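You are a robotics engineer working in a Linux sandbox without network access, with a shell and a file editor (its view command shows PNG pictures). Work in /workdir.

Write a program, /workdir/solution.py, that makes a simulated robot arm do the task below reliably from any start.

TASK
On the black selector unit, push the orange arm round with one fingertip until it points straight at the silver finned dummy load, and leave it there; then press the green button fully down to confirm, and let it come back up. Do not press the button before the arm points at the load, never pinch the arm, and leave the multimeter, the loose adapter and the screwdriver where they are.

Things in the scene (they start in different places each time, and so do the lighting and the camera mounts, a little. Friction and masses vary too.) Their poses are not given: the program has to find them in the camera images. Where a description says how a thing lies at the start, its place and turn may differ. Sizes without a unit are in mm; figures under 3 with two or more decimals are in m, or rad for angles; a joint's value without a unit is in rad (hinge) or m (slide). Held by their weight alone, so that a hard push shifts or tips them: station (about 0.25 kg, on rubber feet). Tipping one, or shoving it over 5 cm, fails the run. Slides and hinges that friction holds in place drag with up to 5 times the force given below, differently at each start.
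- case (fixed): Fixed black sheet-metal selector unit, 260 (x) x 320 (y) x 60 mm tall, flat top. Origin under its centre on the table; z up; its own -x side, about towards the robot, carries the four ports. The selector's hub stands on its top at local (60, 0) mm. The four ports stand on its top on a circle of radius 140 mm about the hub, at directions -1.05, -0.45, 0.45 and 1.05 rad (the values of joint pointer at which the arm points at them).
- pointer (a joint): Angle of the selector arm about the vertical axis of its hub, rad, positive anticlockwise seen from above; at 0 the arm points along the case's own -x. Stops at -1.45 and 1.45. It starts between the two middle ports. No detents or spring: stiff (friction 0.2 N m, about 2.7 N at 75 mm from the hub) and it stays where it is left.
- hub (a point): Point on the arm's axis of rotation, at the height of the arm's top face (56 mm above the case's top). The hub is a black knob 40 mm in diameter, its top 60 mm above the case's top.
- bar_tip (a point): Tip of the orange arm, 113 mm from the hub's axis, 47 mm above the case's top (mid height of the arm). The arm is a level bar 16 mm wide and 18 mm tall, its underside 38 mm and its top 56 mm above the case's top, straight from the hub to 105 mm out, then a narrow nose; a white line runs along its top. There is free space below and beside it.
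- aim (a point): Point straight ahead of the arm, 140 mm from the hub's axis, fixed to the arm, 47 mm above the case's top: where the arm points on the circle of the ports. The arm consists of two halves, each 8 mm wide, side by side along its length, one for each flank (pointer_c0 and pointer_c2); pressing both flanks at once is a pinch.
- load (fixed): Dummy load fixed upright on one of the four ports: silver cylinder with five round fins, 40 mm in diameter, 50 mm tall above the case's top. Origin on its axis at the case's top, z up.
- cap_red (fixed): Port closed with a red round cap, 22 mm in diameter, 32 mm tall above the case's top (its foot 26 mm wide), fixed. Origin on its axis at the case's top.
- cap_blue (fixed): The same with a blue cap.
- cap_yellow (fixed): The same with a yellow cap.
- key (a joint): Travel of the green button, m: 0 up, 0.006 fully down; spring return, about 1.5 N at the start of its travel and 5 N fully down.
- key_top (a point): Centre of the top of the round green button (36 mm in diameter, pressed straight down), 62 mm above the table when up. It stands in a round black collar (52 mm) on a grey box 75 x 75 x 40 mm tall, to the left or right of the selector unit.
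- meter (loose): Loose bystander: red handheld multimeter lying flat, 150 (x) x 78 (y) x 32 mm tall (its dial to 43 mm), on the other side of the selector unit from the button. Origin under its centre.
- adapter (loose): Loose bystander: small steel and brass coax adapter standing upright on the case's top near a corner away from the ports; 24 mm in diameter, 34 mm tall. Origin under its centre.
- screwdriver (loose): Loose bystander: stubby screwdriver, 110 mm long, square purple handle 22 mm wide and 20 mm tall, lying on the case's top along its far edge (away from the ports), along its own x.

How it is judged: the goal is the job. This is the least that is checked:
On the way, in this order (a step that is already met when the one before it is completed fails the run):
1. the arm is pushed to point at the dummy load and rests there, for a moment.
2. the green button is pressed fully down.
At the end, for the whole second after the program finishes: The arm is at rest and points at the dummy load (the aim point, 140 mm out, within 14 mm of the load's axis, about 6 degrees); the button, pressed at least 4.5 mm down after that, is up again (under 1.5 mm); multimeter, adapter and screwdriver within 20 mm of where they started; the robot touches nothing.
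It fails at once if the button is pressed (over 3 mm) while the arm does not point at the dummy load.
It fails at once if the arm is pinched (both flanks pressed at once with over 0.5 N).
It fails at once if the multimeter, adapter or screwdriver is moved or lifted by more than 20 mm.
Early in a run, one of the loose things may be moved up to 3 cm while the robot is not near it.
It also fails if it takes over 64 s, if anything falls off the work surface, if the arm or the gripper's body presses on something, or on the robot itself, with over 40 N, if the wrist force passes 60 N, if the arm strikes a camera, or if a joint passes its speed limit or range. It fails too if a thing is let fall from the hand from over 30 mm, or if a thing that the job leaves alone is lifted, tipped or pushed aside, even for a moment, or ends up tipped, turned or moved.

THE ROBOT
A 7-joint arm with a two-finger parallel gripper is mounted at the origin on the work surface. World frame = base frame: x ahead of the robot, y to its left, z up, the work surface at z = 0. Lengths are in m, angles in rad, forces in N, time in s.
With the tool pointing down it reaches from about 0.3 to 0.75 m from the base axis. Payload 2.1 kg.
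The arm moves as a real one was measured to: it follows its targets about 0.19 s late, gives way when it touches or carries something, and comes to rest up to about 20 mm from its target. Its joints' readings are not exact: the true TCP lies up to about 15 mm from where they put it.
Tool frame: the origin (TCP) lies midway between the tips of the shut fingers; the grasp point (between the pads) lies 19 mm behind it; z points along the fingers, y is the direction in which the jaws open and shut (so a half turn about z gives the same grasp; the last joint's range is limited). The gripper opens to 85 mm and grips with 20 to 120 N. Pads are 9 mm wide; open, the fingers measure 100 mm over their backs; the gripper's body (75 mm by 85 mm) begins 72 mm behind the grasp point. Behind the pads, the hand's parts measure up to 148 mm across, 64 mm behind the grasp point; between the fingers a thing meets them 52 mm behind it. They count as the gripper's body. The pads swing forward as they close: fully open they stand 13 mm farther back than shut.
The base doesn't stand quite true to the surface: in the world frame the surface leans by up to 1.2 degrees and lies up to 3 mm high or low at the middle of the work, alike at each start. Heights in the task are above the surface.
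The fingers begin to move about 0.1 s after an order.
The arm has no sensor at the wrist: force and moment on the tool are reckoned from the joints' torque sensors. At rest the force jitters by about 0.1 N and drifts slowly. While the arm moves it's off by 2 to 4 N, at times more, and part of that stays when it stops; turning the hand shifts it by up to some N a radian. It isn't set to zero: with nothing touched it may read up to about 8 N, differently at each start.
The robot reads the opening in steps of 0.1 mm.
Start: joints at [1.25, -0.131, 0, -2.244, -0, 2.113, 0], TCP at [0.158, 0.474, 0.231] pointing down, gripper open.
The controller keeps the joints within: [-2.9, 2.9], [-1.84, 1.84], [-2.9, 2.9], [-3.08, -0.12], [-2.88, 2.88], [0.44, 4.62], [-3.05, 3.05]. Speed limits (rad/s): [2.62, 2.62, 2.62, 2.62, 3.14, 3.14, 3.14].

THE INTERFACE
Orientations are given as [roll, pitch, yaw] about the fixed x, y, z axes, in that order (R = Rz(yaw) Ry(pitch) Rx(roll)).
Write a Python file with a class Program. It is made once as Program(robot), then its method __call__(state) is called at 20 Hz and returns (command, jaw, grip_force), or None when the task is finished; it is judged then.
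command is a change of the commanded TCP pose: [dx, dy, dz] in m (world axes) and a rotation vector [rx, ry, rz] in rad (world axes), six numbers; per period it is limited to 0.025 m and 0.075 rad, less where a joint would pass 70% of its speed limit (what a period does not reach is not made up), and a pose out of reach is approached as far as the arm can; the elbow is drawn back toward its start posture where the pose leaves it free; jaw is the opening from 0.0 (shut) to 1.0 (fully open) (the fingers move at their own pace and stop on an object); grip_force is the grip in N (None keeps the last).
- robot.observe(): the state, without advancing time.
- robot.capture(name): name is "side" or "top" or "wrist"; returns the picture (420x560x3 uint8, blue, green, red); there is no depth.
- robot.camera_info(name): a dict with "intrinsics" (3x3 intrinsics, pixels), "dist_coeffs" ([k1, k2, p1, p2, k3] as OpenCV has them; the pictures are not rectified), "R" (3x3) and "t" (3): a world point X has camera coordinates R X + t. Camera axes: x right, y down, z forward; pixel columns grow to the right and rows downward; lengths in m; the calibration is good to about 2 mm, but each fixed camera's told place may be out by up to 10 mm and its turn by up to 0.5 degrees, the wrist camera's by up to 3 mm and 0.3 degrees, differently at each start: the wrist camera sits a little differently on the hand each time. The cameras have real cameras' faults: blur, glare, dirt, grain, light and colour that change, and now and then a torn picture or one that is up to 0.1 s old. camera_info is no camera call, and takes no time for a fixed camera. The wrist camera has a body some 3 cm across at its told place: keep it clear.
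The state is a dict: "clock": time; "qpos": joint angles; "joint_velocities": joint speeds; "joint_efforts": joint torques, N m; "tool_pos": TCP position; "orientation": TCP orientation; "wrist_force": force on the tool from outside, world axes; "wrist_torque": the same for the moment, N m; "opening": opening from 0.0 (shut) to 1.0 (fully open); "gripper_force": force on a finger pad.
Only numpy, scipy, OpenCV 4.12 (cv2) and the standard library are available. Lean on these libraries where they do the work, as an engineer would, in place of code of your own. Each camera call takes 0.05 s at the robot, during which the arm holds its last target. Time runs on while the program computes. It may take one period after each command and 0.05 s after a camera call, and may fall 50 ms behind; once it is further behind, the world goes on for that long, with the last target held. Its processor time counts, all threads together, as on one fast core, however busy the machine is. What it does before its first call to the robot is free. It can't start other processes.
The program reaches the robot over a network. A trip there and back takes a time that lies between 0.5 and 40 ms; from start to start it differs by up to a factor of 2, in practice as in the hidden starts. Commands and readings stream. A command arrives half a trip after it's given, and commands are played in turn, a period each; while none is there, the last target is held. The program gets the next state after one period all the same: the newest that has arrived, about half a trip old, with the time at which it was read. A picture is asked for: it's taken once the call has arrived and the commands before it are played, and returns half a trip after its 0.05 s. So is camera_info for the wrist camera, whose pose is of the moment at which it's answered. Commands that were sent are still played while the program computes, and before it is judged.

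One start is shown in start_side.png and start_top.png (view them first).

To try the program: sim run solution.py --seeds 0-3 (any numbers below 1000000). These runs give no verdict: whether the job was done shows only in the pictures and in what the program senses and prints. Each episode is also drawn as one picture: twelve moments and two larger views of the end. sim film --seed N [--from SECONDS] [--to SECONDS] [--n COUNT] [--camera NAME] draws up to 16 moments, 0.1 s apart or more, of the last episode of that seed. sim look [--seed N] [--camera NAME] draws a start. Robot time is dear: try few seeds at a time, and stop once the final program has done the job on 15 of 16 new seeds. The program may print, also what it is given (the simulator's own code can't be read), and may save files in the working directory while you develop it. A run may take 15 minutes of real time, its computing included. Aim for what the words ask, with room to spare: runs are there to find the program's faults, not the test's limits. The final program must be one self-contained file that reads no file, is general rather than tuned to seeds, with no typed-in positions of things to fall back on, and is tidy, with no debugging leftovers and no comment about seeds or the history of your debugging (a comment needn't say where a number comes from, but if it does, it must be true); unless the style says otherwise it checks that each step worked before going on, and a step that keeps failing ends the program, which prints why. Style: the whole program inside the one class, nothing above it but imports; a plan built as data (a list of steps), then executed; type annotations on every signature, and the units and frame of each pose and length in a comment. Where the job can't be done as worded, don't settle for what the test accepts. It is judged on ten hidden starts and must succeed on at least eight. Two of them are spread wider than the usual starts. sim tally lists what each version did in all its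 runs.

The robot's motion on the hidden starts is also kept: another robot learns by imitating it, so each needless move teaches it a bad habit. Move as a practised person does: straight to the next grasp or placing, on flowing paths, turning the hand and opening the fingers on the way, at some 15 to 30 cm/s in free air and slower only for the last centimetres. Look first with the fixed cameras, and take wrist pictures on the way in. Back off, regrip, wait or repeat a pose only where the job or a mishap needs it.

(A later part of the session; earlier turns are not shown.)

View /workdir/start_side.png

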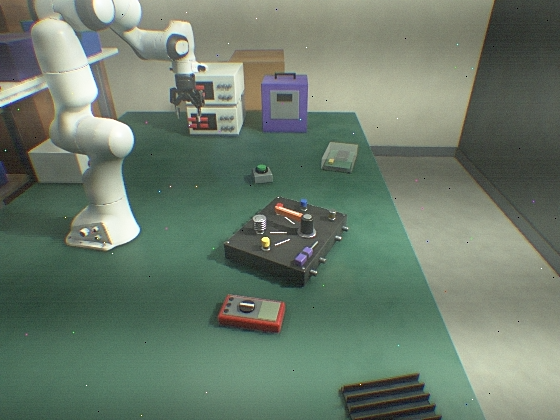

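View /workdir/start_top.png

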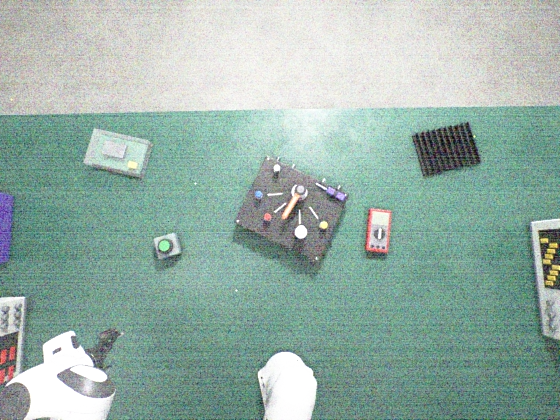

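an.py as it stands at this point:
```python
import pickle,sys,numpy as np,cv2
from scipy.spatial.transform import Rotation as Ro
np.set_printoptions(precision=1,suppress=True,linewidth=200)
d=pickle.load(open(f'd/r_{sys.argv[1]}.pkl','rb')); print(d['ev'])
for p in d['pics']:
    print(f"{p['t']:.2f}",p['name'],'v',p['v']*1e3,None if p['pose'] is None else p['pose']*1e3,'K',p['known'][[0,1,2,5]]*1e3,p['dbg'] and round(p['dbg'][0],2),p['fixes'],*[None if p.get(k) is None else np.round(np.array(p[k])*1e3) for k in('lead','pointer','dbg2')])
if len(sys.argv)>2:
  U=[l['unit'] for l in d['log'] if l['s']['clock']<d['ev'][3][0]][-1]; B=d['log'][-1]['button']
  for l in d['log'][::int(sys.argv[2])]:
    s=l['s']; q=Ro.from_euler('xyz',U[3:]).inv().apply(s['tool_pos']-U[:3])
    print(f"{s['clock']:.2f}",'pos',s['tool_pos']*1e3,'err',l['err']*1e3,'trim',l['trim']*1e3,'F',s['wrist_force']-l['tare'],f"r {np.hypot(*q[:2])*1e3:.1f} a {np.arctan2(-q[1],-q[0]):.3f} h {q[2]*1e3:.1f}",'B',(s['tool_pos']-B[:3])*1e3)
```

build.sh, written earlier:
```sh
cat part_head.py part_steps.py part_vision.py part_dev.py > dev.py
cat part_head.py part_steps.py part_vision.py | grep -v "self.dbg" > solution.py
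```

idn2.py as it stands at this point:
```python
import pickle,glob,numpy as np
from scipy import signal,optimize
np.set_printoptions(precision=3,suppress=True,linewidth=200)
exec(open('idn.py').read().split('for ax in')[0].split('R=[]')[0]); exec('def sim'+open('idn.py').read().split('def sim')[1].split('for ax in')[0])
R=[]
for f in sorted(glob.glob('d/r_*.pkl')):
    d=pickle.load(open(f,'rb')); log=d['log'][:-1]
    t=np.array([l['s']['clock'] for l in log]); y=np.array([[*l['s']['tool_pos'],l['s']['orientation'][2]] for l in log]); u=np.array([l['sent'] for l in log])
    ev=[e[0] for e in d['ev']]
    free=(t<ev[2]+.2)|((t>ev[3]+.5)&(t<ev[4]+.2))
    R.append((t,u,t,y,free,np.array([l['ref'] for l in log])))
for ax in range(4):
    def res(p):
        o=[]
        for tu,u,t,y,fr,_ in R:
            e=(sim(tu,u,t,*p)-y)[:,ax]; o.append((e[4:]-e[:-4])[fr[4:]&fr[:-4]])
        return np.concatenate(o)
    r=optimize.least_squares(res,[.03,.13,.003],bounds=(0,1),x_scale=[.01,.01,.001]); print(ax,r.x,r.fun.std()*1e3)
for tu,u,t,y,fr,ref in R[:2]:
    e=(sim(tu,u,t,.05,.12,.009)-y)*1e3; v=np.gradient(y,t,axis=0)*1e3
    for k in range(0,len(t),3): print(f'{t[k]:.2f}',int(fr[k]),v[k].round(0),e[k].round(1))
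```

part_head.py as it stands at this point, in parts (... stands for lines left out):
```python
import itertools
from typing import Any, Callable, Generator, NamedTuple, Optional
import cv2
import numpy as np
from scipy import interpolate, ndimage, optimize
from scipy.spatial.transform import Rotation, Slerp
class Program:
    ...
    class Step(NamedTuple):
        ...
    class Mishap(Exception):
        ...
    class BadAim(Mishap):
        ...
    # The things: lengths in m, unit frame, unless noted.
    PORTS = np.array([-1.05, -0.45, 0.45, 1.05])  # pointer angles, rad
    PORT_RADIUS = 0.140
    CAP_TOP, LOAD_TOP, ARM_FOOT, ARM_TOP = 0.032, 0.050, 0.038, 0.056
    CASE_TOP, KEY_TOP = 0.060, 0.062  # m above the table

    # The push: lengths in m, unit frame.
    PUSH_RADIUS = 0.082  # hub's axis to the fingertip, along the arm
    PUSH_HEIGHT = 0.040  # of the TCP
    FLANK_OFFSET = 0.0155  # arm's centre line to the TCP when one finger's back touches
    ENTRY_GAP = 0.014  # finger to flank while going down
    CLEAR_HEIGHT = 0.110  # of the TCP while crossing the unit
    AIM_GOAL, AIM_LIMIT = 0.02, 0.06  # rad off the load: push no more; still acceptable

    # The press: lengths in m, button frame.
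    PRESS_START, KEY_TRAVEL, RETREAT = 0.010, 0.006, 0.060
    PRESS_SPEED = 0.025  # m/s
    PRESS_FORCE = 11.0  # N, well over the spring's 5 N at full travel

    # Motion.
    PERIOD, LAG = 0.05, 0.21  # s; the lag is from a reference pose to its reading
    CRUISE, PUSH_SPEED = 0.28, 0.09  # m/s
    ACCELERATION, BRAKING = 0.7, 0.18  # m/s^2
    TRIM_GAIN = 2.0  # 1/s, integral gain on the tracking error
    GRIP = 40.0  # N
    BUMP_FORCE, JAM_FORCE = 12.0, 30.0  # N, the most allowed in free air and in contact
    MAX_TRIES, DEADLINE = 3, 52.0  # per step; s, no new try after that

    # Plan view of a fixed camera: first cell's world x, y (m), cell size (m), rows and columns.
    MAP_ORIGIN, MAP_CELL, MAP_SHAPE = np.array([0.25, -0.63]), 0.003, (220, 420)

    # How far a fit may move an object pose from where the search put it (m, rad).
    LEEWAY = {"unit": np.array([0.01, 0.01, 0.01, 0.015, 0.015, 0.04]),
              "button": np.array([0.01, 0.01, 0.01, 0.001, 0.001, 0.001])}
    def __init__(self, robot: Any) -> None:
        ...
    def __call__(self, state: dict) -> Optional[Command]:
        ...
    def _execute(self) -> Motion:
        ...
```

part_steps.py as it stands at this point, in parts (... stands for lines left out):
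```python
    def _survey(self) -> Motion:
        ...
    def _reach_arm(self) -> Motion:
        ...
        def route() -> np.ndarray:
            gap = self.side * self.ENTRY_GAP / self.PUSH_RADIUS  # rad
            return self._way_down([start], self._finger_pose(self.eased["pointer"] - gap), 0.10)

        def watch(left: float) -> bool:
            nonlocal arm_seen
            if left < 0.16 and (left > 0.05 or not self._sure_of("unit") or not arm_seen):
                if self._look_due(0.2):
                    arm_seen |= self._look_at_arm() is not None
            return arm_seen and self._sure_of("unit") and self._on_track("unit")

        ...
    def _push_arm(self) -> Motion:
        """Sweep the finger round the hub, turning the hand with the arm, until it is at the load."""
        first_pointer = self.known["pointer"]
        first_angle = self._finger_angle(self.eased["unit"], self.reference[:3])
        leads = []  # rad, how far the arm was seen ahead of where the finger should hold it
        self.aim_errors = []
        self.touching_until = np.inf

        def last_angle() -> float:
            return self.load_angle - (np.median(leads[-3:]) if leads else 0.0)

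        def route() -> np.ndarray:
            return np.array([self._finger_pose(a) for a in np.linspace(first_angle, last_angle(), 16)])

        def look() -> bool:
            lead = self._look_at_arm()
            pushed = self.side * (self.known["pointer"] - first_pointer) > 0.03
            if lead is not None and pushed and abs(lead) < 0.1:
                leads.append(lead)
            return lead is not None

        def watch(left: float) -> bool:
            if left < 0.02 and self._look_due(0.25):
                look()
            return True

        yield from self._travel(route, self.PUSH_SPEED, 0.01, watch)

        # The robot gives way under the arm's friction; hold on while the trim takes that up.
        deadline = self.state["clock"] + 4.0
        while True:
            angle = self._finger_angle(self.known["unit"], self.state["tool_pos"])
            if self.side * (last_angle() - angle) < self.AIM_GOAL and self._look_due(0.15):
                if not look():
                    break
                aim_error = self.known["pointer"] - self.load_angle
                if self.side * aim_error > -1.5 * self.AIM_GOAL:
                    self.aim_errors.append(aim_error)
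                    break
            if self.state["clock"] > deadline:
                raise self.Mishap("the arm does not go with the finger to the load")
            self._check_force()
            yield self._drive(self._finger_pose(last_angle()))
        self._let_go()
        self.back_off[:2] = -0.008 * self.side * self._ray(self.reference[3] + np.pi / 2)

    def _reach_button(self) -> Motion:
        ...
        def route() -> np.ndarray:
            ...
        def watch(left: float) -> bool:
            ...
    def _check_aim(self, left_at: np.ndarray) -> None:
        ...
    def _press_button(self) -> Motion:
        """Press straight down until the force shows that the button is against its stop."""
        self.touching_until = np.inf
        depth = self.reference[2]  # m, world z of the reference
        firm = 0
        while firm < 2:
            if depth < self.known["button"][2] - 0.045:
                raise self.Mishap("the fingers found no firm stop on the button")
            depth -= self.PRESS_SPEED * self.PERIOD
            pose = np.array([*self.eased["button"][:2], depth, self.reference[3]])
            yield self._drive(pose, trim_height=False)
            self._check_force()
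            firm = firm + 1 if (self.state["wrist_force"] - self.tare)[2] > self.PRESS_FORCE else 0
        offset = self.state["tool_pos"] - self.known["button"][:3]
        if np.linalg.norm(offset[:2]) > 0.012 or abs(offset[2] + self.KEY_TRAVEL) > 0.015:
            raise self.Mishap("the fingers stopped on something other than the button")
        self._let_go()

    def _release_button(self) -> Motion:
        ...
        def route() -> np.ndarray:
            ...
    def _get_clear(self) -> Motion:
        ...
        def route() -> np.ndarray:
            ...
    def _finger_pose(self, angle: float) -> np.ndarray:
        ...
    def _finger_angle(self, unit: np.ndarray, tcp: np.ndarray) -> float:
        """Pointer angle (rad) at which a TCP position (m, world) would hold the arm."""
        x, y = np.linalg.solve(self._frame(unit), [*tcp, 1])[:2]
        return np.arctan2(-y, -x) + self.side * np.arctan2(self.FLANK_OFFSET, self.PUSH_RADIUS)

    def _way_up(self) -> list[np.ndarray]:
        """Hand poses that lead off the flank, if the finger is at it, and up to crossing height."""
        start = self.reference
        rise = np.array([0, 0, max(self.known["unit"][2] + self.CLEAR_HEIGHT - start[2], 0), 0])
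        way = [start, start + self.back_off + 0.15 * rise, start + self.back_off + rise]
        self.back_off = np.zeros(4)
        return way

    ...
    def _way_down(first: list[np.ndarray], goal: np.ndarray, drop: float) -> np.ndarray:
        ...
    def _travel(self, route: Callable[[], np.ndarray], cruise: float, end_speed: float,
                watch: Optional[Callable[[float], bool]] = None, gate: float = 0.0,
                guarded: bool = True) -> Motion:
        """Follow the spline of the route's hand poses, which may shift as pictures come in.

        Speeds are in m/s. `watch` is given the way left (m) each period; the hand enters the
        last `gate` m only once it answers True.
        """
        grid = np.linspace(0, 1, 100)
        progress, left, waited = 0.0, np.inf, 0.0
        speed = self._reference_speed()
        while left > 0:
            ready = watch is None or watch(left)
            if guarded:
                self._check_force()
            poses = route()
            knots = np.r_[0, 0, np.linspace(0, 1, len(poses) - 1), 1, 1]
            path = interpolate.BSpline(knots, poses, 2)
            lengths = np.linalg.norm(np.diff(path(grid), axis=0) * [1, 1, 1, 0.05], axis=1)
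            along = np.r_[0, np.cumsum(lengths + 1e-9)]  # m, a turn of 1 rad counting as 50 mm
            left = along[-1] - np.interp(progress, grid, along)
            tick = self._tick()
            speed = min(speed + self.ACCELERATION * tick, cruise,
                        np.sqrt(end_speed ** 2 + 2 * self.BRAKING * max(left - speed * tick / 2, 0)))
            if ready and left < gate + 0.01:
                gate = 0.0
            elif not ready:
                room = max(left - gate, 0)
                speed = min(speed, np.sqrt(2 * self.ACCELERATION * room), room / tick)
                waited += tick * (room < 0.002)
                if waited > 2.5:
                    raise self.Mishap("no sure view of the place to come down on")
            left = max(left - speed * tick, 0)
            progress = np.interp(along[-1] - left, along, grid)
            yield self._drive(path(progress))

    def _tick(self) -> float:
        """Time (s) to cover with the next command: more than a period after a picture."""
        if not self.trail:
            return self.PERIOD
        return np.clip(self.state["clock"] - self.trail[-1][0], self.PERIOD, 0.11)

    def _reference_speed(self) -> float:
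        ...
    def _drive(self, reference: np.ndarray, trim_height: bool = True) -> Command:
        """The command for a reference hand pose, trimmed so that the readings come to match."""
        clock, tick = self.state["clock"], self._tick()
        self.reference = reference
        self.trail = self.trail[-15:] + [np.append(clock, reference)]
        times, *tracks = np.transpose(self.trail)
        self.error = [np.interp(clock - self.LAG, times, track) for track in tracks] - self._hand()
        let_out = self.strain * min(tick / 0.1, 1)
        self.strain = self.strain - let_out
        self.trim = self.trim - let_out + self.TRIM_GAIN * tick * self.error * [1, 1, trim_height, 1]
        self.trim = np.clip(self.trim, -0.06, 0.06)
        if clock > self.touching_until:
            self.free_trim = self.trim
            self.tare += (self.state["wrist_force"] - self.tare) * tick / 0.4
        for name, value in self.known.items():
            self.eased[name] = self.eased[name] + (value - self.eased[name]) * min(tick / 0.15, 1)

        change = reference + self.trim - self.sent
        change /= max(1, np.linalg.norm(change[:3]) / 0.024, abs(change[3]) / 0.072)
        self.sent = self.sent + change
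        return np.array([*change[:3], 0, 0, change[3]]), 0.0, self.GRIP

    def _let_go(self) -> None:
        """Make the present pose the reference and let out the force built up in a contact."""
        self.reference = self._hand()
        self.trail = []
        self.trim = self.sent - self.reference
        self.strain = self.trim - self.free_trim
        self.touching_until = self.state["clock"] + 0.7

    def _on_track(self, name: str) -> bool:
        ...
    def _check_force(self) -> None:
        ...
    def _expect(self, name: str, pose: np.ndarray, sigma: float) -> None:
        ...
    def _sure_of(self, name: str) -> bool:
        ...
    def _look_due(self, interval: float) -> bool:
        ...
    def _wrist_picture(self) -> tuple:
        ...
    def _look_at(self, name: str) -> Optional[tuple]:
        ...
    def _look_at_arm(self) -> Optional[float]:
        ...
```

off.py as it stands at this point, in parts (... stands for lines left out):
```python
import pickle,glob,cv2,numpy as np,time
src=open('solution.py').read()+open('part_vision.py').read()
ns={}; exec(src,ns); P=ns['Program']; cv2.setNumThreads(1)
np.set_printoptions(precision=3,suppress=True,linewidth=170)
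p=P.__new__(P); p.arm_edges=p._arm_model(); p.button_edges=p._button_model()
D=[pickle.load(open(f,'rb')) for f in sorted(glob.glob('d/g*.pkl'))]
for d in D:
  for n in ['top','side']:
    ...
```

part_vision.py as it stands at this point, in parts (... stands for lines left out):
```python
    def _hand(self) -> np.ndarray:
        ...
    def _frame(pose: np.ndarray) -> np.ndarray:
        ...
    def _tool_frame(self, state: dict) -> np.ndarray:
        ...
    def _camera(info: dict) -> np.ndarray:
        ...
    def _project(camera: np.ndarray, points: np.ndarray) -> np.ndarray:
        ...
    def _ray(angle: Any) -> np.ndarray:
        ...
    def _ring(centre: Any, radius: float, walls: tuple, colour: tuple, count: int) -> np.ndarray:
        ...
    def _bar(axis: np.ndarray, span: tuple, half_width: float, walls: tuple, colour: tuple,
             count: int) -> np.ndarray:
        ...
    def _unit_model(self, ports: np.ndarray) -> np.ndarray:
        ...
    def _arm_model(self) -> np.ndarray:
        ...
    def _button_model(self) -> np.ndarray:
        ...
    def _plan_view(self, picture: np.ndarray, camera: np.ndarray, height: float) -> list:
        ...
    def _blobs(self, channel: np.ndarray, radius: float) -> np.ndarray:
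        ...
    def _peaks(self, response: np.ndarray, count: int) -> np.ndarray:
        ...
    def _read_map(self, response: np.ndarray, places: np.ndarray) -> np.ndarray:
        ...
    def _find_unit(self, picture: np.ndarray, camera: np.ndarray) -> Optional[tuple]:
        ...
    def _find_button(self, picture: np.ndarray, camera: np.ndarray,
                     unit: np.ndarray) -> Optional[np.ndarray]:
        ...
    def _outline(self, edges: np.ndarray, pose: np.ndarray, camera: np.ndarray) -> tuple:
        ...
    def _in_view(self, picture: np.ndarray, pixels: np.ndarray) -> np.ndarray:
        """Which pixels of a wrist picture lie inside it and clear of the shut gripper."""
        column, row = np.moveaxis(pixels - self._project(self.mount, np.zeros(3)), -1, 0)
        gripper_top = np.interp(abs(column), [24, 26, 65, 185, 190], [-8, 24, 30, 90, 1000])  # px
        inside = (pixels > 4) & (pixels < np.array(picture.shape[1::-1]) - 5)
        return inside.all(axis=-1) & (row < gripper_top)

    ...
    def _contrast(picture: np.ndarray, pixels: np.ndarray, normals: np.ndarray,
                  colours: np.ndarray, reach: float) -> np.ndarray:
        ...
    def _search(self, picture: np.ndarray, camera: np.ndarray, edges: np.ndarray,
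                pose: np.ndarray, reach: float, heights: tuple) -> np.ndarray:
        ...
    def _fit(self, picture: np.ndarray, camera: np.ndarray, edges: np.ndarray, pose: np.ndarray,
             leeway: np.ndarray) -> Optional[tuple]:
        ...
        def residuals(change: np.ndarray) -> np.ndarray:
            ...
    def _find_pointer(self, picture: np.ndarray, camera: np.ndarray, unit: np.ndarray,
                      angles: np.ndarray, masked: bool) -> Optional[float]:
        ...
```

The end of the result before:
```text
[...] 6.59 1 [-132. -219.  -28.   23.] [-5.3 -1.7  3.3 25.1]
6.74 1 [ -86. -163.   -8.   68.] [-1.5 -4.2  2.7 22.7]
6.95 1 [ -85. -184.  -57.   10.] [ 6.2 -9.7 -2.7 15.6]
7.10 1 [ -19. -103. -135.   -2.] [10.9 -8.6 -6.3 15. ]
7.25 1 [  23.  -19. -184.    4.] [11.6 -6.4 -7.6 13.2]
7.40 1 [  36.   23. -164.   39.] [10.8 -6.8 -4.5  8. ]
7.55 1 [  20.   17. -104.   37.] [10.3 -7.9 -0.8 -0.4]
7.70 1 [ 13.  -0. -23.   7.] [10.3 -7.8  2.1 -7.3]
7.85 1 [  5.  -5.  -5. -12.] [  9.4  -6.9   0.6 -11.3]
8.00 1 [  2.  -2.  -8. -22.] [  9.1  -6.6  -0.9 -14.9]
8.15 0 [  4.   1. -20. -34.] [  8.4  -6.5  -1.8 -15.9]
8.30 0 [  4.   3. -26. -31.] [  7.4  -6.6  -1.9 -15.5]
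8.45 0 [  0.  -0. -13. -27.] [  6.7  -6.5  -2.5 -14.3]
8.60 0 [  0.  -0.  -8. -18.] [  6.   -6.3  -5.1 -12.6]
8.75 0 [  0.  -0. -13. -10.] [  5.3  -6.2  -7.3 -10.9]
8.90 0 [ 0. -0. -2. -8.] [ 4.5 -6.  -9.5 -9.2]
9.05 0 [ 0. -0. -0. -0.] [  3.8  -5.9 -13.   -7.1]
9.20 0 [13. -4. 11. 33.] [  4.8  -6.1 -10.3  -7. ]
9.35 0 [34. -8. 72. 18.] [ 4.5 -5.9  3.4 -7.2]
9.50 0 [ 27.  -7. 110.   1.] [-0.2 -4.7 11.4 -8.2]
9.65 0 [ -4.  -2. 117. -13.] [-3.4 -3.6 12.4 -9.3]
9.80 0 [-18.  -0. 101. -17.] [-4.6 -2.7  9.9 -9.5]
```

```bash
cd /workdir; cat > idn3.py <<'E'
exec(open('idn2.py').read().split('for ax in range')[0])
RR=[(a,b,c,d,e) for a,b,c,d,e,_ in R]
for f in sorted(glob.glob('d/e*.pkl')):
    log=pickle.load(open(f,'rb'))[0][1:]
    t=np.array([s['clock'] for s,_,_ in log]); y=np.array([[*s['tool_pos'],s['orientation'][2]] for s,_,_ in log]); u=np.array([[*p,w] for _,p,w in log])
    RR.append((t[1:]-.05,u[1:],t,y,t>0))
g=np.arange(0,12,.005)
def plant(p):
    d,a,b,f=p
    U=np.stack([np.stack([np.interp(g,np.ravel([tu,tu+.0499],'F')+d,np.ravel([np.r_[u[0,i],u[:-1,i]],u[:,i]],'F')) for i in range(3)],1) for tu,u,*_ in RR],1)
    x=U[0].copy(); v=x*0; Y=np.zeros_like(U)
    for k in range(len(g)):
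        v=v+.005*(U[k]-x-a*v)/b; v=v-np.clip(v,-.005*f/b,.005*f/b); x=x+.005*v; Y[k]=x
    return Y
def res(p,ax):
    Y=plant(p); o=[]
    for j,(tu,u,t,y,fr) in enumerate(RR):
        e=np.interp(t,g,Y[:,j,ax])-y[:,ax]; o.append((e[6:]-e[:-6])[fr[6:]&fr[:-6]])
    return np.concatenate(o)
for ax in range(3):
    r=optimize.least_squares(res,[.05,.12,.008,.004],args=(ax,),bounds=([0,0.02,.001,0],1),x_scale=[.01,.01,.001,.001],diff_step=.02,max_nfev=15); print(ax,r.x*1e3,r.fun.std()*1e3)
E
python3 idn3.py
```

```text
0 [ 73.805 113.967   9.019   2.622] 4.253200748979546
1 [93.427 96.719 10.012  0.948] 2.141285011114509
2 [120.95  107.435   8.909   0.017] 1.7568137571284246
```

```bash
cd /workdir; cat > ed.py <<'E'
def ed(f,*pairs):
    s=open(f).read()
    for a,b in pairs:
        assert s.count(a)==1,(a,s.count(a)); s=s.replace(a,b)
    open(f,'w').write(s)
E
python3 - <<'E'
from ed import ed
ed('part_head.py',("0.05, 0.21 ","0.05, 0.245 "),("PUSH_RADIUS = 0.082","PUSH_RADIUS = 0.078"),("PRESS_SPEED = 0.025","PRESS_SPEED = 0.035"),
("ACCELERATION, BRAKING = 0.7, 0.18  # m/s^2","ACCELERATION, CORNERING, BRAKING = 0.6, 0.5, 0.15  # m/s^2"),
("TRIM_GAIN = 2.0  # 1/s, integral gain on the tracking error","TRIM_GAIN = np.array([1.8, 1.8, 1.0, 1.5])  # 1/s, integral gains on the hand pose's error"),
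("12.0, 30.0","15.0, 30.0"),("PRESS_FORCE = 11.0","PRESS_FORCE = 10.5"))
ed('part_steps.py',
("self.eased[\"pointer\"] - gap), 0.10)","self.eased[\"pointer\"] - gap), 0.085)"),
("if left < 0.16 and (left > 0.05 or","if left < 0.15 and (left > 0.04 or"),
("-0.008 * self.side","-0.010 * self.side"),
('''        firm = 0
        while firm < 2:
''','''        heights = []  # m, world z of the TCP at each reading with the full force
        while len(heights) < 3 or heights[-3] - heights[-1] > 0.0005:
'''),
('''            firm = firm + 1 if (self.state["wrist_force"] - self.tare)[2] > self.PRESS_FORCE else 0
''','''            firm = (self.state["wrist_force"] - self.tare)[2] > self.PRESS_FORCE
            heights = heights + [self.state["tool_pos"][2]] if firm else []
'''),
("until the force shows that the button is against its stop","until the button stands still under well over its spring's force"),
('''        way = [start, start + self.back_off + 0.15 * rise, start + self.back_off + rise]
''','''        way = [start] + [start + self.back_off + share * rise for share in (0.15, 0.45, 1.0)]
'''),
('''            lengths = np.linalg.norm(np.diff(path(grid), axis=0) * [1, 1, 1, 0.05], axis=1)
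            along = np.r_[0, np.cumsum(lengths + 1e-9)]  # m, a turn of 1 rad counting as 50 mm
            left = along[-1] - np.interp(progress, grid, along)
            tick = self._tick()
            speed = min(speed + self.ACCELERATION * tick, cruise,
''','''            along, limits = self._speed_limits(path(grid)[:, :3])
            ahead = along - np.interp(progress, grid, along)
            left, tick = ahead[-1], self._tick()
            bends = np.sqrt(limits ** 2 + self.ACCELERATION * np.abs(ahead))[ahead >= 0].min()
            speed = min(speed + self.ACCELERATION * tick, cruise, bends,
'''),
('''    def _tick(self)''','''    def _speed_limits(self, points: np.ndarray) -> tuple:
        """Distance (m) along a path of points (m, world) and the speed (m/s) its bends allow."""
        along = np.r_[0, np.cumsum(np.linalg.norm(np.diff(points, axis=0), axis=1) + 1e-9)]
        bend = np.gradient(np.gradient(points, along, axis=0), along, axis=0)
        curvature = np.clip(np.linalg.norm(bend, axis=1), 1, 100)  # 1/m
        return along, np.sqrt(self.CORNERING / curvature)

    def _tick(self)'''),
('''        self.reference = reference
        self.trail = self.trail[-15:] + [np.append(clock, reference)]
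''','''        if tick > 1.5 * self.PERIOD:  # the last target was held meanwhile
            self.trail.append(np.append(clock - self.PERIOD, self.reference))
        self.reference = reference
        self.trail = self.trail[-15:] + [np.append(clock, reference)]
'''),
('''            self.free_trim = self.trim
''','''            self.free_trim = self.trim
        if clock > self.touching_until - 0.5:
'''),
('self.state["clock"] + 0.7','self.state["clock"] + 0.9'),
)
ed('part_vision.py',("np.interp(abs(column), [24, 26, 65, 185, 190], [-8, 24, 30, 90, 1000])  # px","np.interp(abs(column), [13, 14, 25, 26, 65, 185, 190],\n                                [-8, 4, 4, 24, 30, 90, 1000])  # px below the TCP"))
E
sh build.sh; rm d/r_*; sim run dev.py --seeds 1-3 | tee out.txt; python3 an.py $(grep tag out.txt | head -1 | awk '{print $2}') 2
```

```text
seed 1: ran (11.95 s, 0.05 s of it while the program computed)
  peaks (forces smoothed over 0.04 s; joint_speed as a share of its limit): {'wrist_N': 14.61, 'joint_speed': 0.45}
  printed:
    Done: arm +0.8 deg off the load, button pressed.
    [(0.01, 'survey'), (0.17, 'reach the arm'), (3.49, 'push the arm'), (6.15, 'reach the button'), (8.84, 'press the button'), (9.74, 'release the button')] load -1.05 aim [0.018 0.014]
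    tag 5691_-166
seed 2: ran (12.58 s, 0.11 s of it while the program computed)
  peaks (forces smoothed over 0.04 s; joint_speed as a share of its limit): {'wrist_N': 14.63, 'joint_speed': 0.38}
  printed:
    Done: arm +0.8 deg off the load, button pressed.
    [(0.01, 'survey'), (0.11, 'reach the arm'), (3.94, 'push the arm'), (5.88, 'reach the button'), (9.28, 'press the button'), (10.38, 'release the button')] load -0.45 aim [0.024 0.014]
    tag 7103_-410
seed 3: ran (11.02 s, 0.08 s of it while the program computed)
  peaks (forces smoothed over 0.04 s; joint_speed as a share of its limit): {'wrist_N': 14.46, 'joint_speed': 0.38}
  printed:
    Done: arm +0.4 deg off the load, button pressed.
    [(0.01, 'survey'), (0.11, 'reach the arm'), (3.62, 'push the arm'), (5.01, 'reach the button'), (7.91, 'press the button'), (8.81, 'release the button')] load -0.45 aim [0.021 0.007]
    tag 6549_539
seed 1 drawn, picture: /workdir/pics/film_21_1.png
seed 2 drawn, picture: /workdir/pics/film_21_2.png
seed 3 drawn, picture: /workdir/pics/film_21_3.png
3 run
[(0.01, 'survey'), (0.17, 'reach the arm'), (3.49, 'push the arm'), (6.15, 'reach the button'), (8.84, 'press the button'), (9.74, 'release the button')]
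2.33 unit v [ 144.4 -196.5  -15.5] [ 574.9  -12.8   68.2   -7.4  -32.  -193.9] K [ 571.    -4.3   66.6 -184.6] 0.93 1 646.0 136.0 [  729.   263. 59000.]
2.63 unit v [ 177.8 -212.9   -2. ] [ 571.7  -15.    66.4  -13.8  -25.6 -195.4] K [ 570.   -12.8   65.7 -193.6] 0.96 2 434.0 133.0 [  779.   235. 68000.]
2.94 unit v [  64.7 -102.2 -124.7] [ 569.1  -16.3   65.6  -14.3  -23.3 -196.7] K [ 568.8  -15.6   66.  -195.6] 0.93 3 -10.0 123.0 [  752.   237. 58000.]
4.56 unit v [39.6 88.6 -0.7] [ 568.2  -14.9   67.2  -17.8  -23.3 -203.7] K [ 568.2  -14.9   67.  -196.1] 0.78 4 14.0 -359.0 [  818.   363. 36000.]
4.88 unit v [53.  55.6  0.2] [ 568.5  -15.    67.2  -20.5  -19.3 -200.4] K [ 568.4  -15.1   67.3 -196.6] 0.9 5 14.0 -706.0 [  796.   331. 35000.]
5.58 unit v [ 3.6 20.6  1.4] [ 569.4  -15.4   68.2  -20.8  -19.3 -192.5] K [ 569.1  -15.4   67.7 -194. ] 0.75 6 38.0 -1003.0 [  714.   194. 20000.]
5.84 unit v [ 0.4 -0.2  0.2] [ 569.4  -15.6   68.2  -22.1  -20.5 -194.1] K [ 569.3  -15.6   67.8 -194.1] 0.78 7 43.0 -1020.0 [  613.   183. 17000.]
6.15 unit v [5.1 1.4 0.4] [ 569.4  -15.8   67.7  -20.9  -17.5 -194. ] K [ 569.3  -15.8   67.8 -194.1] 0.76 8 38.0 -1032.0 [  615.   185. 17000.]
6.77 unit v [  1.9   5.3 145.2] [ 569.3  -16.6   69.2  -22.   -17.3 -192.8] K [ 569.1  -16.6   67.9 -193.6] 0.76 9 42.0 -1036.0 [  839.   307. 31000.]
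7.58 button v [-41.4 259.2  12.1] [497.4 295.2  58.2  -0.   -0.    0. ] K [496.6 294.2  64.4  -0. ] 0.8 1 None None None
7.83 button v [ -8.1 203.7  -8.1] [499.5 294.4  62.3  -0.   -0.1  -0. ] K [499.3 293.9  63.5   0.1] 0.86 2 None None None
8.09 button v [-15.7 118.4 -87.1] [501.4 293.8  61.8  -0.1  -0.1   0.1] K [501.1 294.3  62.9   0.1] 0.89 3 None None None
0.12 pos [157.  472.4 226.5] err [ 0. -0. -0.  0.] trim [ 0. -0. -0.  0.] F [ 0.1  0.  -0.1] r 634.3 a -0.674 h 176.2 B [-344.1  178.2  163.6]
0.22 pos [157.  472.4 226.5] err [-0.  0.  0.  0.] trim [ 0.  0. -0.  0.] F [-0.  0.  0.] r 634.3 a -0.674 h 176.2 B [-344.1  178.1  163.6]
0.32 pos [157.  472.4 226.5] err [-0.  0.  0.  0.] trim [-0.  0.  0.  0.] F [-0.1  0.2 -0.1] r 634.2 a -0.674 h 176.2 B [-344.1  178.1  163.6]
0.42 pos [157.9 471.5 225.9] err [ 0.1 -0.6  0.5 -1.9] trim [-0.  -0.   0.  -0.1] F [-0.8  1.   0.2] r 633.0 a -0.674 h 175.5 B [-343.2  177.2  163. ]
0.52 pos [162.  467.4 223.6] err [ 0.3 -3.   2.2 -5.9] trim [ 0.  -0.5  0.2 -0.9] F [-1.3  1.   0.5] r 627.3 a -0.675 h 173.1 B [-339.1  173.1  160.7]
0.62 pos [170.2 458.  220.7] err [-0.3 -5.1  4.2 -7.2] trim [ 0.  -1.3  0.6 -1.9] F [ 0.7  0.3 -0.5] r 614.9 a -0.675 h 169.8 B [-330.9  163.8  157.8]
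0.72 pos [182.4 442.8 218.2] err [-1.6 -6.4  5.2 -6.5] trim [-0.2 -2.4  1.1 -3. ] F [-1.4  0.4 -1.3] r 595.5 a -0.674 h 166.9 B [-318.7  148.5  155.3]
0.82 pos [198.2 422.  216.8] err [-3.3 -7.   4.8 -7.4] trim [-0.7 -3.6  1.6 -4. ] F [-0.3  1.6 -0.4] r 569.4 a -0.672 h 164.7 B [-302.8  127.7  153.9]
0.92 pos [215.7 397.5 216.2] err [-5.4 -5.7  3.4 -7.9] trim [-1.6 -4.7  2.  -5.2] F [-0.3  0.8  0.9] r 539.4 a -0.667 h 163.3 B [-285.3  103.2  153.3]
1.02 pos [232.4 371.5 215.9] err [-6.6 -3.   1.8 -6.5] trim [-2.7 -5.4  2.2 -6.2] F [-0.2 -1.6  0.7] r 508.9 a -0.659 h 162.2 B [-268.7   77.2  153. ]
1.12 pos [247.4 345.4 215.4] err [-6.2 -0.2  0.3 -5. ] trim [-3.9 -5.6  2.2 -7. ] F [ 0.3 -0.6 -0.5] r 479.4 a -0.647 h 160.8 B [-253.7   51.1  152.5]
1.22 pos [261.1 319.8 214.4] err [-4.5  2.1 -0.6 -4.2] trim [-4.8 -5.3  2.2 -7.7] F [-0.7 -0.5  1.3] r 451.3 a -0.632 h 159.0 B [-240.    25.5  151.5]
1.32 pos [274.1 294.8 212.9] err [-2.1  3.7 -1.1 -3.7] trim [-5.3 -4.7  2.1 -8.2] F [-1.2 -0.3  1.3] r 424.3 a -0.614 h 156.7 B [-227.     0.6  150. ]
1.42 pos [287.1 270.6 211.3] err [ 0.3  4.7 -1.4 -3.2] trim [-5.3 -3.9  2.  -8.7] F [-1.  -0.7 -0.3] r 397.9 a -0.596 h 154.3 B [-214.   -23.6  148.3]
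1.52 pos [300.6 247.2 209.4] err [ 2.2  4.8 -1.6 -3.1] trim [-5.  -3.   1.8 -9.2] F [-0.9 -0.8  0.2] r 371.9 a -0.577 h 151.7 B [-200.4  -47.1  146.5]
1.62 pos [314.7 224.2 207.5] err [ 3.5  4.5 -1.6 -2.7] trim [-4.4 -2.2  1.7 -9.6] F [-0.7  0.7 -0.3] r 345.9 a -0.558 h 149.0 B [-186.3  -70.   144.6]
1.72 pos [329.3 201.6 205.5] err [ 4.4  3.8 -1.6 -2.4] trim [ -3.7  -1.5   1.5 -10. ] F [-1.1 -0.4 -0.3] r 319.9 a -0.538 h 146.3 B [-171.8  -92.7  142.6]
1.82 pos [343.5 179.  204.2] err [ 5.5  3.1 -2.3 -0.9] trim [ -2.7  -0.9   1.3 -10.2] F [-2.6 -0.2 -0.4] r 294.4 a -0.513 h 144.3 B [-157.6 -115.2  141.3]
1.92 pos [357.1 156.5 203.1] err [ 7.3  2.3 -3.2  2.1] trim [ -1.5  -0.4   1.  -10. ] F [-0.8 -1.   1. ] r 269.6 a -0.483 h 142.5 B [-143.9 -137.7  140.2]
2.02 pos [369.8 134.2 200.7] err [10.   1.3 -2.7  6.4] trim [ 0.2 -0.1  0.7 -9.2] F [-1.3  0.3 -0.2] r 245.9 a -0.445 h 139.4 B [-131.2 -160.   137.8]
2.12 pos [382.7 113.1 198.3] err [12.   0.1 -2.2 13. ] trim [ 2.3 -0.1  0.5 -7.5] F [-1.1 -1.1 -0.6] r 223.3 a -0.403 h 136.3 B [-118.4 -181.2  135.4]
2.22 pos [396.4  93.1 196.5] err [12.4 -1.1 -2.2 16.4] trim [ 4.5 -0.2  0.3 -5.2] F [-0.7 -0.3 -0.1] r 200.9 a -0.359 h 133.8 B [-104.7 -201.2  133.6]
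2.38 pos [419.   62.1 194. ] err [10.2 -1.1 -2.3 12.5] trim [ 7.6 -0.6 -0.1 -1.8] F [-0.1  0.5  0. ] r 166.1 a -0.272 h 130.2 B [ -82.1 -232.2  131.1]
2.48 pos [431.3  45.4 192.2] err [ 8.3 -0.1 -1.9  7.6] trim [ 9.2 -0.7 -0.3 -0.6] F [-1.7  1.4 -0.8] r 148.0 a -0.209 h 127.9 B [ -69.8 -248.9  129.3]
2.63 pos [457.9  13.9 191.9] err [10.3 -5.2 -1.6 13.3] trim [11.4 -1.1 -0.6  2.2] F [-0.2  0.3  0.6] r 112.7 a -0.043 h 126.4 B [ -43.2 -280.4  129. ]
2.73 pos [472.4  -4.9 189.4] err [ 7.1 -2.2 -3.1 13.4] trim [12.8 -1.6 -0.8  4.2] F [-0.7 -0.2 -0.3] r 95.4 a 0.112 h 123.3 B [ -28.7 -299.2  126.5]
2.83 pos [483.6 -17.8 182.8] err [ 0.3  4.6  0.3 15.5] trim [13.3 -1.3 -1.   6.3] F [-0.1  0.6  0.5] r 84.1 a 0.253 h 116.2 B [ -17.5 -312.1  119.9]
2.99 pos [493.9 -33.7 163.5] err [-0.3 -1.2 -2.4  4.3] trim [13.4 -2.  -1.4  7.4] F [ 0.1 -1.  -0. ] r 76.8 a 0.463 h 96.3 B [  -7.2 -328.   100.6]
3.09 pos [496.  -37.9 150.7] err [-2.2  1.7 -0.5  4.3] trim [13.1 -1.8 -1.6  8.1] F [-0.4  0.3  0.1] r 76.0 a 0.519 h 83.5 B [  -5.1 -332.2   87.8]
3.19 pos [498.3 -39.2 139.2] err [-4.6  2.6 -1.6  6.7] trim [12.4 -1.3 -1.4  9. ] F [ 0.2 -0.2 -0.1] r 74.4 a 0.542 h 71.9 B [  -2.8 -333.5   76.3]
3.29 pos [499.5 -39.6 128.9] err [-7.1  1.4 -0.8 -0.6] trim [11.2 -1.  -1.5  9. ] F [ 0.4 -0.2  0.1] r 73.4 a 0.549 h 61.6 B [  -1.5 -333.9   66. ]
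3.39 pos [499.7 -39.5 120.2] err [-7.4  1.  -0.1 -1.2] trim [ 9.8 -0.8 -1.6  8.8] F [-0.5  0.1  0.4] r 73.2 a 0.544 h 52.9 B [  -1.3 -333.7   57.3]
3.49 pos [499.2 -39.3 113.2] err [-6.9  0.7  0.3 -1.4] trim [ 8.6 -0.7 -1.5  8.6] F [ 0.5  0.3 -0.3] r 73.7 a 0.537 h 45.9 B [  -1.9 -333.5   50.3]
3.59 pos [498.1 -39.2 108. ] err [-5.9  0.6  0.5 -1.1] trim [ 7.5 -0.6 -1.5  8.4] F [ 1.5  1.2 -0.7] r 74.7 a 0.529 h 40.7 B [  -2.9 -333.5   45.1]
3.69 pos [496.6 -37.9 104.7] err [-4.4 -0.4  0.4 18.6] trim [ 6.6 -0.6 -1.5 10. ] F [ 0.5 -0.2 -1.4] r 75.8 a 0.505 h 37.5 B [  -4.5 -332.2   41.8]
3.79 pos [495.2 -33.4 102.7] err [-4.9  2.6  2.2 -5.3] trim [ 5.7 -0.3 -1.3 10.4] F [-0.3  0.6 -1.4] r 75.9 a 0.442 h 35.6 B [  -5.9 -327.6   39.8]
3.89 pos [494.4 -24.7 101.1] err [ -5.4   2.8   3.6 -23.3] trim [ 4.8  0.2 -0.9  7.5] F [-1.   0.3  0.8] r 75.0 a 0.327 h 34.2 B [  -6.7 -319.    38.2]
3.99 pos [493.8 -19.8 100.8] err [ -5.1   6.9   3.8 -29.2] trim [ 3.8  1.2 -0.6  3.2] F [-5.6 -9.5  4.4] r 75.1 a 0.261 h 34.0 B [  -7.2 -314.1   37.9]
4.09 pos [492.9 -19.9 100.8] err [ -3.5  15.9   3.6 -24.6] trim [ 3.1  3.6 -0.2 -0.7] F [-5.9 -9.1  2.9] r 76.1 a 0.261 h 34.0 B [  -8.2 -314.2   37.9]
4.19 pos [492.2 -16.4 100.8] err [ -1.   21.3   3.5 -19.3] trim [ 2.8  7.3  0.2 -3.8] F [ -7.5 -10.5   4.2] r 76.6 a 0.215 h 34.2 B [  -8.9 -310.7   37.9]
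4.29 pos [492.2  -7.7 100.8] err [  1.8  21.2   3.4 -15.6] trim [ 3.  11.2  0.5 -6.3] F [-6.8 -8.2  4.8] r 77.0 a 0.103 h 34.3 B [  -8.9 -302.    37.9]
4.39 pos [493.8   3.  101.2] err [  3.8  18.7   2.9 -11.6] trim [ 3.6 14.6  0.8 -8.2] F [-2.5 -9.6 -5. ] r 77.0 a -0.038 h 35.0 B [  -7.2 -291.3   38.3]
4.56 pos [499.6  18.3 101.1] err [ 6.1 15.9  2.9 -6.7] trim [  5.2  19.4   1.3 -10. ] F [-4.5 -8.1 -1.4] r 76.7 a -0.252 h 35.2 B [  -1.4 -275.9   38.2]
4.66 pos [504.1  25.9 101.1] err [  7.3  14.8   2.9 -28.5] trim [  6.5  22.    1.6 -13. ] F [-5.3 -8.5 -0.1] r 76.4 a -0.368 h 35.3 B [   3.1 -268.3   38.2]
4.76 pos [508.3  31.7 101.3] err [ 5.4 11.2  2.8 25.7] trim [  7.6  24.3   1.9 -12.2] F [-6.  -7.7 -0.8] r 76.3 a -0.461 h 35.5 B [   7.2 -262.5   38.4]
4.92 pos [516.7  40.7 101.2] err [  7.3  11.5   3.6 -13.5] trim [  9.8  27.7   2.4 -15.8] F [-6.3 -8.6  0.4] r 76.1 a -0.622 h 35.5 B [  15.6 -253.6   38.3]
5.03 pos [520.3  43.6 101.3] err [ 6.2 10.2  3.5 -6.3] trim [ 11.   29.7   2.8 -17.5] F [-6.1 -8.5 -0.1] r 75.9 a -0.683 h 35.6 B [  19.2 -250.7   38.4]
5.12 pos [522.9  45.7 101.3] err [ 5.4  9.3  3.6 -1.7] trim [ 11.9  31.3   3.1 -16.9] F [-6.6 -7.1  1.6] r 75.9 a -0.728 h 35.6 B [  21.9 -248.6   38.4]
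5.22 pos [524.1  48.8 101.4] err [5.  6.6 3.7 4.4] trim [ 12.9  32.7   3.5 -16.5] F [-6.8 -5.6  1.5] r 77.7 a -0.764 h 35.7 B [  23.1 -245.5   38.5]
5.33 pos [524.6  52.7 101.5] err [4.6 2.7 3.6 9.6] trim [ 13.7  33.3   3.9 -15.2] F [-7.3 -4.6  1.3] r 80.6 a -0.797 h 35.9 B [  23.5 -241.6   38.6]
5.42 pos [524.9  56.4 101.6] err [ 4.3 -1.   3.5 10.7] trim [ 14.5  33.3   4.2 -13.7] F [-7.5 -5.1  1.2] r 83.6 a -0.824 h 36.2 B [  23.8 -237.9   38.7]
5.58 pos [525.4  60.4 101.8] err [ 3.8 -5.1  3.2  9. ] trim [ 15.6  32.1   4.7 -11.4] F [-7.8 -4.8  0.9] r 86.8 a -0.853 h 36.5 B [  24.3 -233.8   38.9]
5.68 pos [525.8  61.6 101.9] err [ 3.4 -6.2  3.1  7.6] trim [ 16.3  31.    5.  -10.2] F [-8.3 -4.4  0.7] r 87.6 a -0.864 h 36.6 B [  24.7 -232.7   39. ]
5.84 pos [526.1  61.7 102. ] err [ 3.3 -6.4  3.2  8.3] trim [17.2 29.2  5.5 -8.3] F [-8.7 -3.7  0.4] r 87.6 a -0.867 h 36.7 B [  25.  -232.6   39.1]
5.94 pos [526.1  61.7 102. ] err [ 3.6 -6.7  3.4 10.3] trim [17.8 28.   5.9 -6.8] F [-9.3 -3.1  0.4] r 87.5 a -0.868 h 36.7 B [  25.1 -232.6   39.1]
6.04 pos [526.4  61.8 102.1] err [ 3.5 -6.7  3.4 13.7] trim [18.5 26.8  6.2 -4.8] F [-9.5 -2.7 -0.1] r 87.5 a -0.871 h 36.7 B [  25.3 -232.5   39.2]
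6.20 pos [527.1  62.  102.1] err [-1.1 -0.3  1.1  0.1] trim [12.5  4.5  1.4  4. ] F [-10.3  -1.4  -0.2] r 87.3 a -0.879 h 36.7 B [  26.1 -232.3   39.2]
6.30 pos [527.1  61.6 101.9] err [-1.1  0.   1.3  1. ] trim [ 9.7  0.5 -0.6  7.6] F [-10.5   3.8   2.5] r 87.0 a -0.877 h 36.5 B [  26.  -232.7   39. ]
6.40 pos [526.7  61.3 102. ] err [-0.9  0.3  1.5  1.6] trim [ 8.9 -0.5 -1.   8.7] F [-6.6  6.6  0.6] r 86.9 a -0.871 h 36.6 B [  25.6 -232.9   39.1]
6.50 pos [527.   60.6 104.2] err [-5.4 -0.3  5.6  1.8] trim [ 8.  -0.8 -0.7  9.2] F [-4.   6.3 -1.2] r 86.1 a -0.871 h 38.9 B [  26.  -233.6   41.3]
6.60 pos [527.8  59.6 110.1] err [-10.2  -0.5  11.3   2.6] trim [ 6.3 -0.9  0.3  9.6] F [-2.8  5.7 -2.1] r 84.7 a -0.873 h 44.6 B [  26.7 -234.6   47.1]
6.77 pos [528.4  59.5 130.4] err [-11.   -0.5  13.9   4.8] trim [ 3.1 -1.1  2.4 10.7] F [-0.9  3.1  0.3] r 83.8 a -0.879 h 65.0 B [  27.3 -234.7   67.5]
6.87 pos [527.5  60.6 145.4] err [-10.2  -1.5  11.    4.5] trim [ 1.3 -1.3  3.6 11.4] F [-0.2  3.5  0.1] r 84.7 a -0.877 h 80.0 B [  26.5 -233.6   82.5]
6.97 pos [525.   63.5 157.7] err [-7.7 -3.8  2.4 -0.1] trim [-0.3 -1.8  4.1 11.6] F [0.5 1.8 0.7] r 88.1 a -0.868 h 92.4 B [  23.9 -230.7   94.8]
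7.07 pos [521.8  70.7 167.4] err [ -5.2  -2.    3.  -10.9] trim [-1.3 -2.2  4.5 10.4] F [-0.2 -0.6  0.4] r 95.7 a -0.875 h 102.3 B [  20.8 -223.6  104.5]
7.17 pos [518.5  83.2 173.6] err [ -3.   -0.4   1.3 -16.4] trim [-1.9 -2.4  4.7  8.1] F [-1.2  0.3 -0.4] r 108.1 a -0.904 h 108.9 B [  17.4 -211.1  110.7]
7.27 pos [514.8 102.5 176.7] err [ -1.    1.    0.7 -18.3] trim [-2.2 -2.2  4.7  5.4] F [-1.1 -0.4  0.2] r 127.0 a -0.948 h 112.4 B [  13.8 -191.8  113.8]
7.37 pos [510.2 128.1 178.1] err [  1.5   2.   -0.3 -19.4] trim [-2.1 -1.9  4.7  2.5] F [-0.2  0.1  0.8] r 152.2 a -0.990 h 114.5 B [   9.2 -166.2  115.2]
7.47 pos [504.8 155.9 179.8] err [  4.9   0.5  -2.  -19.8] trim [-1.3 -1.7  4.6 -0.4] F [-1.3  1.3 -0.8] r 180.1 a -1.020 h 116.9 B [   3.7 -138.3  116.9]
7.62 pos [498.3 196.7 181.7] err [  8.3  -1.4  -3.9 -17.5] trim [ 0.9 -2.1  4.  -4.7] F [ 0.6  1.5 -0.9] r 220.7 a -1.057 h 119.9 B [ -2.8 -97.6 118.8]
7.72 pos [496.3 216.1 181.7] err [  8.7  -1.1  -3.9 -14.6] trim [ 2.4 -2.2  3.6 -7.1] F [ 0.8 -0.2  0.6] r 239.8 a -1.075 h 120.4 B [ -4.8 -78.2 118.8]
7.88 pos [495.  247.8 180.2] err [ 5.9  2.9 -3.4 -7.2] trim [ 4.4 -1.4  3.1 -9.1] F [ 0.4  0.2 -0.2] r 270.6 a -1.105 h 119.6 B [ -6.1 -46.5 117.3]
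7.98 pos [493.7 264.2 176.5] err [ 5.6  2.3 -3.1 -4.9] trim [  5.4  -0.9   2.7 -10. ] F [ 1.1 -0.6  1.4] r 286.9 a -1.116 h 116.4 B [ -7.4 -30.  113.6]
8.14 pos [491.7 282.9 162.9] err [ 7.4  4.6 -5.2 -1.4] trim [  7.3   0.6   1.9 -10.4] F [0.5 1.7 0.7] r 305.8 a -1.125 h 103.2 B [ -9.3 -11.4 100. ]
8.24 pos [492.6 288.7 150.9] err [ 6.5  3.7 -4.6  0.1] trim [  8.5   1.3   1.4 -10.5] F [-0.6  1.3  0. ] r 311.5 a -1.132 h 91.4 B [-8.5 -5.5 88. ]
8.34 pos [495.1 291.2 135.8] err [ 4.1  2.8 -5.6  1.8] trim [  9.4   1.7   1.2 -10.3] F [ 0.4 -0.8 -0.5] r 313.7 a -1.141 h 76.2 B [-6.  -3.1 72.9]
8.44 pos [497.  292.4 119.9] err [ 3.7  1.8 -2.8  2.5] trim [10.1  2.1  0.8 -9.9] F [-0.3  0.3 -1.6] r 314.8 a -1.148 h 60.4 B [-4.1 -1.9 57. ]
8.54 pos [498.4 293.2 106. ] err [ 2.5  1.  -0.2  2.7] trim [10.6  2.3  0.8 -9.5] F [-0.3  0.1 -0.6] r 315.7 a -1.152 h 46.5 B [-2.7 -1.1 43.1]
8.64 pos [499.6 293.6  95. ] err [1.4 0.7 1.  3.2] trim [10.9  2.5  0.8 -9.1] F [-0.7  0.2 -0.3] r 316.1 a -1.156 h 35.5 B [-1.5 -0.7 32.1]
8.74 pos [500.7 293.7  86.6] err [0.3 0.5 1.1 3.9] trim [11.   2.6  1.  -8.5] F [ 0.3  0.1 -0.3] r 316.2 a -1.159 h 27.1 B [-0.4 -0.5 23.7]
8.84 pos [501.5 293.9  80.4] err [-0.4  0.4  0.6  4.5] trim [10.9  2.6  1.  -7.8] F [-0.2 -0.1  0.5] r 316.4 a -1.161 h 20.9 B [ 0.4 -0.4 17.5]
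8.94 pos [501.9 294.2  75.8] err [-0.8  0.1 -0.1  4.6] trim [10.8  2.7  1.  -7.2] F [-0.5 -0.1  0. ] r 316.7 a -1.163 h 16.3 B [ 0.8 -0.1 12.9]
9.04 pos [502.1 294.5  72.7] err [-1.  -0.2  0.   4.3] trim [10.6  2.6  1.  -6.5] F [-0.2 -0.  -0.5] r 317.0 a -1.163 h 13.2 B [1.  0.2 9.8]
9.14 pos [502.4 294.8  70.1] err [-1.3 -0.6 -0.9  3.9] trim [10.4  2.6  1.  -5.9] F [ 0.  -0.7  0.5] r 317.4 a -1.164 h 10.6 B [1.3 0.6 7.2]
9.24 pos [502.6 295.1  67.5] err [-1.5 -0.8 -1.7  3.7] trim [10.1  2.4  1.  -5.3] F [-0.2 -0.7  1.9] r 317.6 a -1.165 h 8.0 B [1.5 0.8 4.6]
9.34 pos [502.6 295.1  65.5] err [-1.5 -0.8 -3.2  3.5] trim [ 9.9  2.3  1.  -4.8] F [-1.  -0.3  3.1] r 317.7 a -1.165 h 6.0 B [1.5 0.8 2.6]
9.44 pos [502.6 295.1  64.1] err [-1.5 -0.8 -5.3  3.3] trim [ 9.6  2.1  1.  -4.3] F [-1.4 -0.8  3.9] r 317.7 a -1.165 h 4.6 B [1.5 0.8 1.2]
9.54 pos [502.6 295.1  62.6] err [-1.6 -0.9 -7.4  3.1] trim [ 9.3  2.   1.  -3.8] F [-1.5 -0.6  4.8] r 317.8 a -1.165 h 3.1 B [ 1.6  0.9 -0.3]
9.64 pos [502.7 295.1  61.7] err [-1.7 -0.9 -9.9  2.9] trim [ 9.   1.8  1.  -3.4] F [-3.6 -1.6 10.5] r 317.8 a -1.165 h 2.1 B [ 1.7  0.9 -1.2]
9.74 pos [502.7 295.1  61.6] err [0.  0.  1.5 0. ] trim [ 9.1  1.7 -9.  -4.3] F [-3.6 -1.8 11.8] r 317.8 a -1.165 h 2.1 B [ 1.7  0.9 -1.3]
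9.84 pos [502.7 295.1  61.6] err [ 0.   0.   1.5 -0.3] trim [10.5  2.4 -1.3 -7.2] F [-3.9 -1.8 12.3] r 317.8 a -1.165 h 2.1 B [ 1.7  0.9 -1.3]
9.94 pos [503.2 295.3  62.1] err [-0.5 -0.1  1.  -0.4] trim [10.8  2.5  0.7 -8. ] F [-3.6 -1.6  5. ] r 317.8 a -1.167 h 2.6 B [ 2.1  1.  -0.8]
10.04 pos [505.2 296.   64.6] err [-2.5 -0.8  2.  -0. ] trim [10.6  2.5  1.3 -8.2] F [-2.5 -1.6  2.9] r 318.1 a -1.174 h 5.1 B [4.2 1.7 1.7]
10.14 pos [508.4 297.5  71.2] err [-5.7 -2.4  6.  -0. ] trim [ 9.7  2.1  1.9 -8.3] F [ 0.7 -0.7  0.1] r 318.8 a -1.185 h 11.7 B [7.4 3.3 8.3]
10.24 pos [512.  299.1  80.4] err [-9.3 -4.   8.   0.1] trim [ 8.2  1.5  2.7 -8.3] F [ 0.5 -0.5 -1.1] r 319.4 a -1.197 h 20.8 B [10.9  4.8 17.5]
10.34 pos [513.6 299.6  90.4] err [-10.9  -4.5   7.6  -0. ] trim [ 6.3  0.7  3.5 -8.3] F [ 0.4 -0.3 -0.4] r 319.4 a -1.203 h 30.8 B [12.5  5.4 27.5]
10.44 pos [513.5 299.4 100. ] err [-10.8  -4.2   6.1  -0.4] trim [ 4.3 -0.1  4.1 -8.3] F [0.5 0.1 0.6] r 318.9 a -1.202 h 40.4 B [12.5  5.1 37.1]
10.54 pos [512.6 298.9 108.4] err [-9.8 -3.8  4.3 -1.1] trim [ 2.5 -0.8  4.6 -8.5] F [-0.1  0.7 -0.5] r 318.4 a -1.200 h 48.8 B [11.5  4.6 45.5]
10.64 pos [511.6 298.5 115.3] err [-9.4 -3.6  3.3 -1.5] trim [ 1.7 -1.1  4.8 -8.6] F [ 0.1 -0.1 -0.6] r 318.1 a -1.197 h 55.7 B [10.6  4.3 52.4]
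```

```bash
cd /workdir; python3 - <<'E'
from ed import ed
ed('part_head.py',("PUSH_HEIGHT = 0.040","PUSH_HEIGHT = 0.044"))
ed('part_steps.py',
("np.arctan2(self.FLANK_OFFSET, self.PUSH_RADIUS)","np.arcsin(min(self.FLANK_OFFSET / np.hypot(x, y), 1))"),
("yield self._drive(self._finger_pose(last_angle()))","yield self._drive(self._finger_pose(last_angle() + self.side * self.AIM_GOAL))"),
('''        self.reference = reference
        self.trail =''','''        if self.touching_until == np.inf:  # the force built up in a push turns with the hand
            built_up = self.trim - self.free_trim
            turn = reference[3] - self.reference[3]
            self.trim = self.trim + turn * np.array([-built_up[1], built_up[0], 0, 0])
        self.reference = reference
        self.trail ='''),
)
E
sh build.sh; cat > fp.py <<'E'
import pickle,glob,cv2,numpy as np
src=open('part_head.py').read()+open('part_steps.py').read()+open('part_vision.py').read()
ns={}; exec(src,ns); P=ns['Program']; p=P.__new__(P); rng=np.random.default_rng(0)
for sig in (0,8):
  out={k:[] for k in [('unit',0),('unit',1),('button',0),('button',1)]}
  for f in sorted(glob.glob('d/r_*.pkl')):
    d=pickle.load(open(f,'rb')); p.mount=d['mount']; p.edges=d['edges']
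    for q in d['pics']:
        if q['pose'] is None: continue
        n=q['name']; cam=p.mount@np.linalg.inv(q['tool']); im=q['im'].astype('f4')
        im=im+cv2.GaussianBlur(rng.normal(0,sig*2.5,im.shape).astype('f4'),(0,0),.7)
        for wrong in (0,1):
            a=rng.uniform(0,6.3); x=q['pose']+np.r_[np.array([np.cos(a),np.sin(a)])*(.09 if wrong else .02),0,0,0,0]
            p.dbg=None; x=p._search(im,cam,p.edges[n],x,.04,(0,)); r=p._fit(im,cam,p.edges[n],x,p.LEEWAY[n])
            if p.dbg: out[n,wrong].append((p.dbg[0],np.linalg.norm((r[0] if r else x)[:2]-q['pose'][:2])*1e3))
  for k,v in out.items():
    v=np.array(v); print(sig,k,len(v),np.percentile(v[:,0],[0,5,50,95,100]).round(2),'accepted wrong',((v[:,0]>=.5)&(v[:,1]>8)).sum(),'rejected',(v[:,0]<.5).sum())
E
OMP_NUM_THREADS=1 python3 fp.py
```

```text
0 ('unit', 0) 23 [0.68 0.73 0.84 0.95 0.98] accepted wrong 0 rejected 0
0 ('unit', 1) 21 [0.03 0.03 0.1  0.26 0.3 ] accepted wrong 0 rejected 21
0 ('button', 0) 8 [0.64 0.68 0.83 0.88 0.88] accepted wrong 0 rejected 0
0 ('button', 1) 6 [0.05 0.05 0.09 0.12 0.12] accepted wrong 0 rejected 6
8 ('unit', 0) 23 [0.67 0.67 0.75 0.85 0.86] accepted wrong 0 rejected 0
8 ('unit', 1) 19 [0.21 0.27 0.31 0.43 0.46] accepted wrong 0 rejected 19
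8 ('button', 0) 8 [0.59 0.61 0.77 0.87 0.88] accepted wrong 0 rejected 0
8 ('button', 1) 6 [0.28 0.3  0.37 0.41 0.41] accepted wrong 0 rejected 6
```

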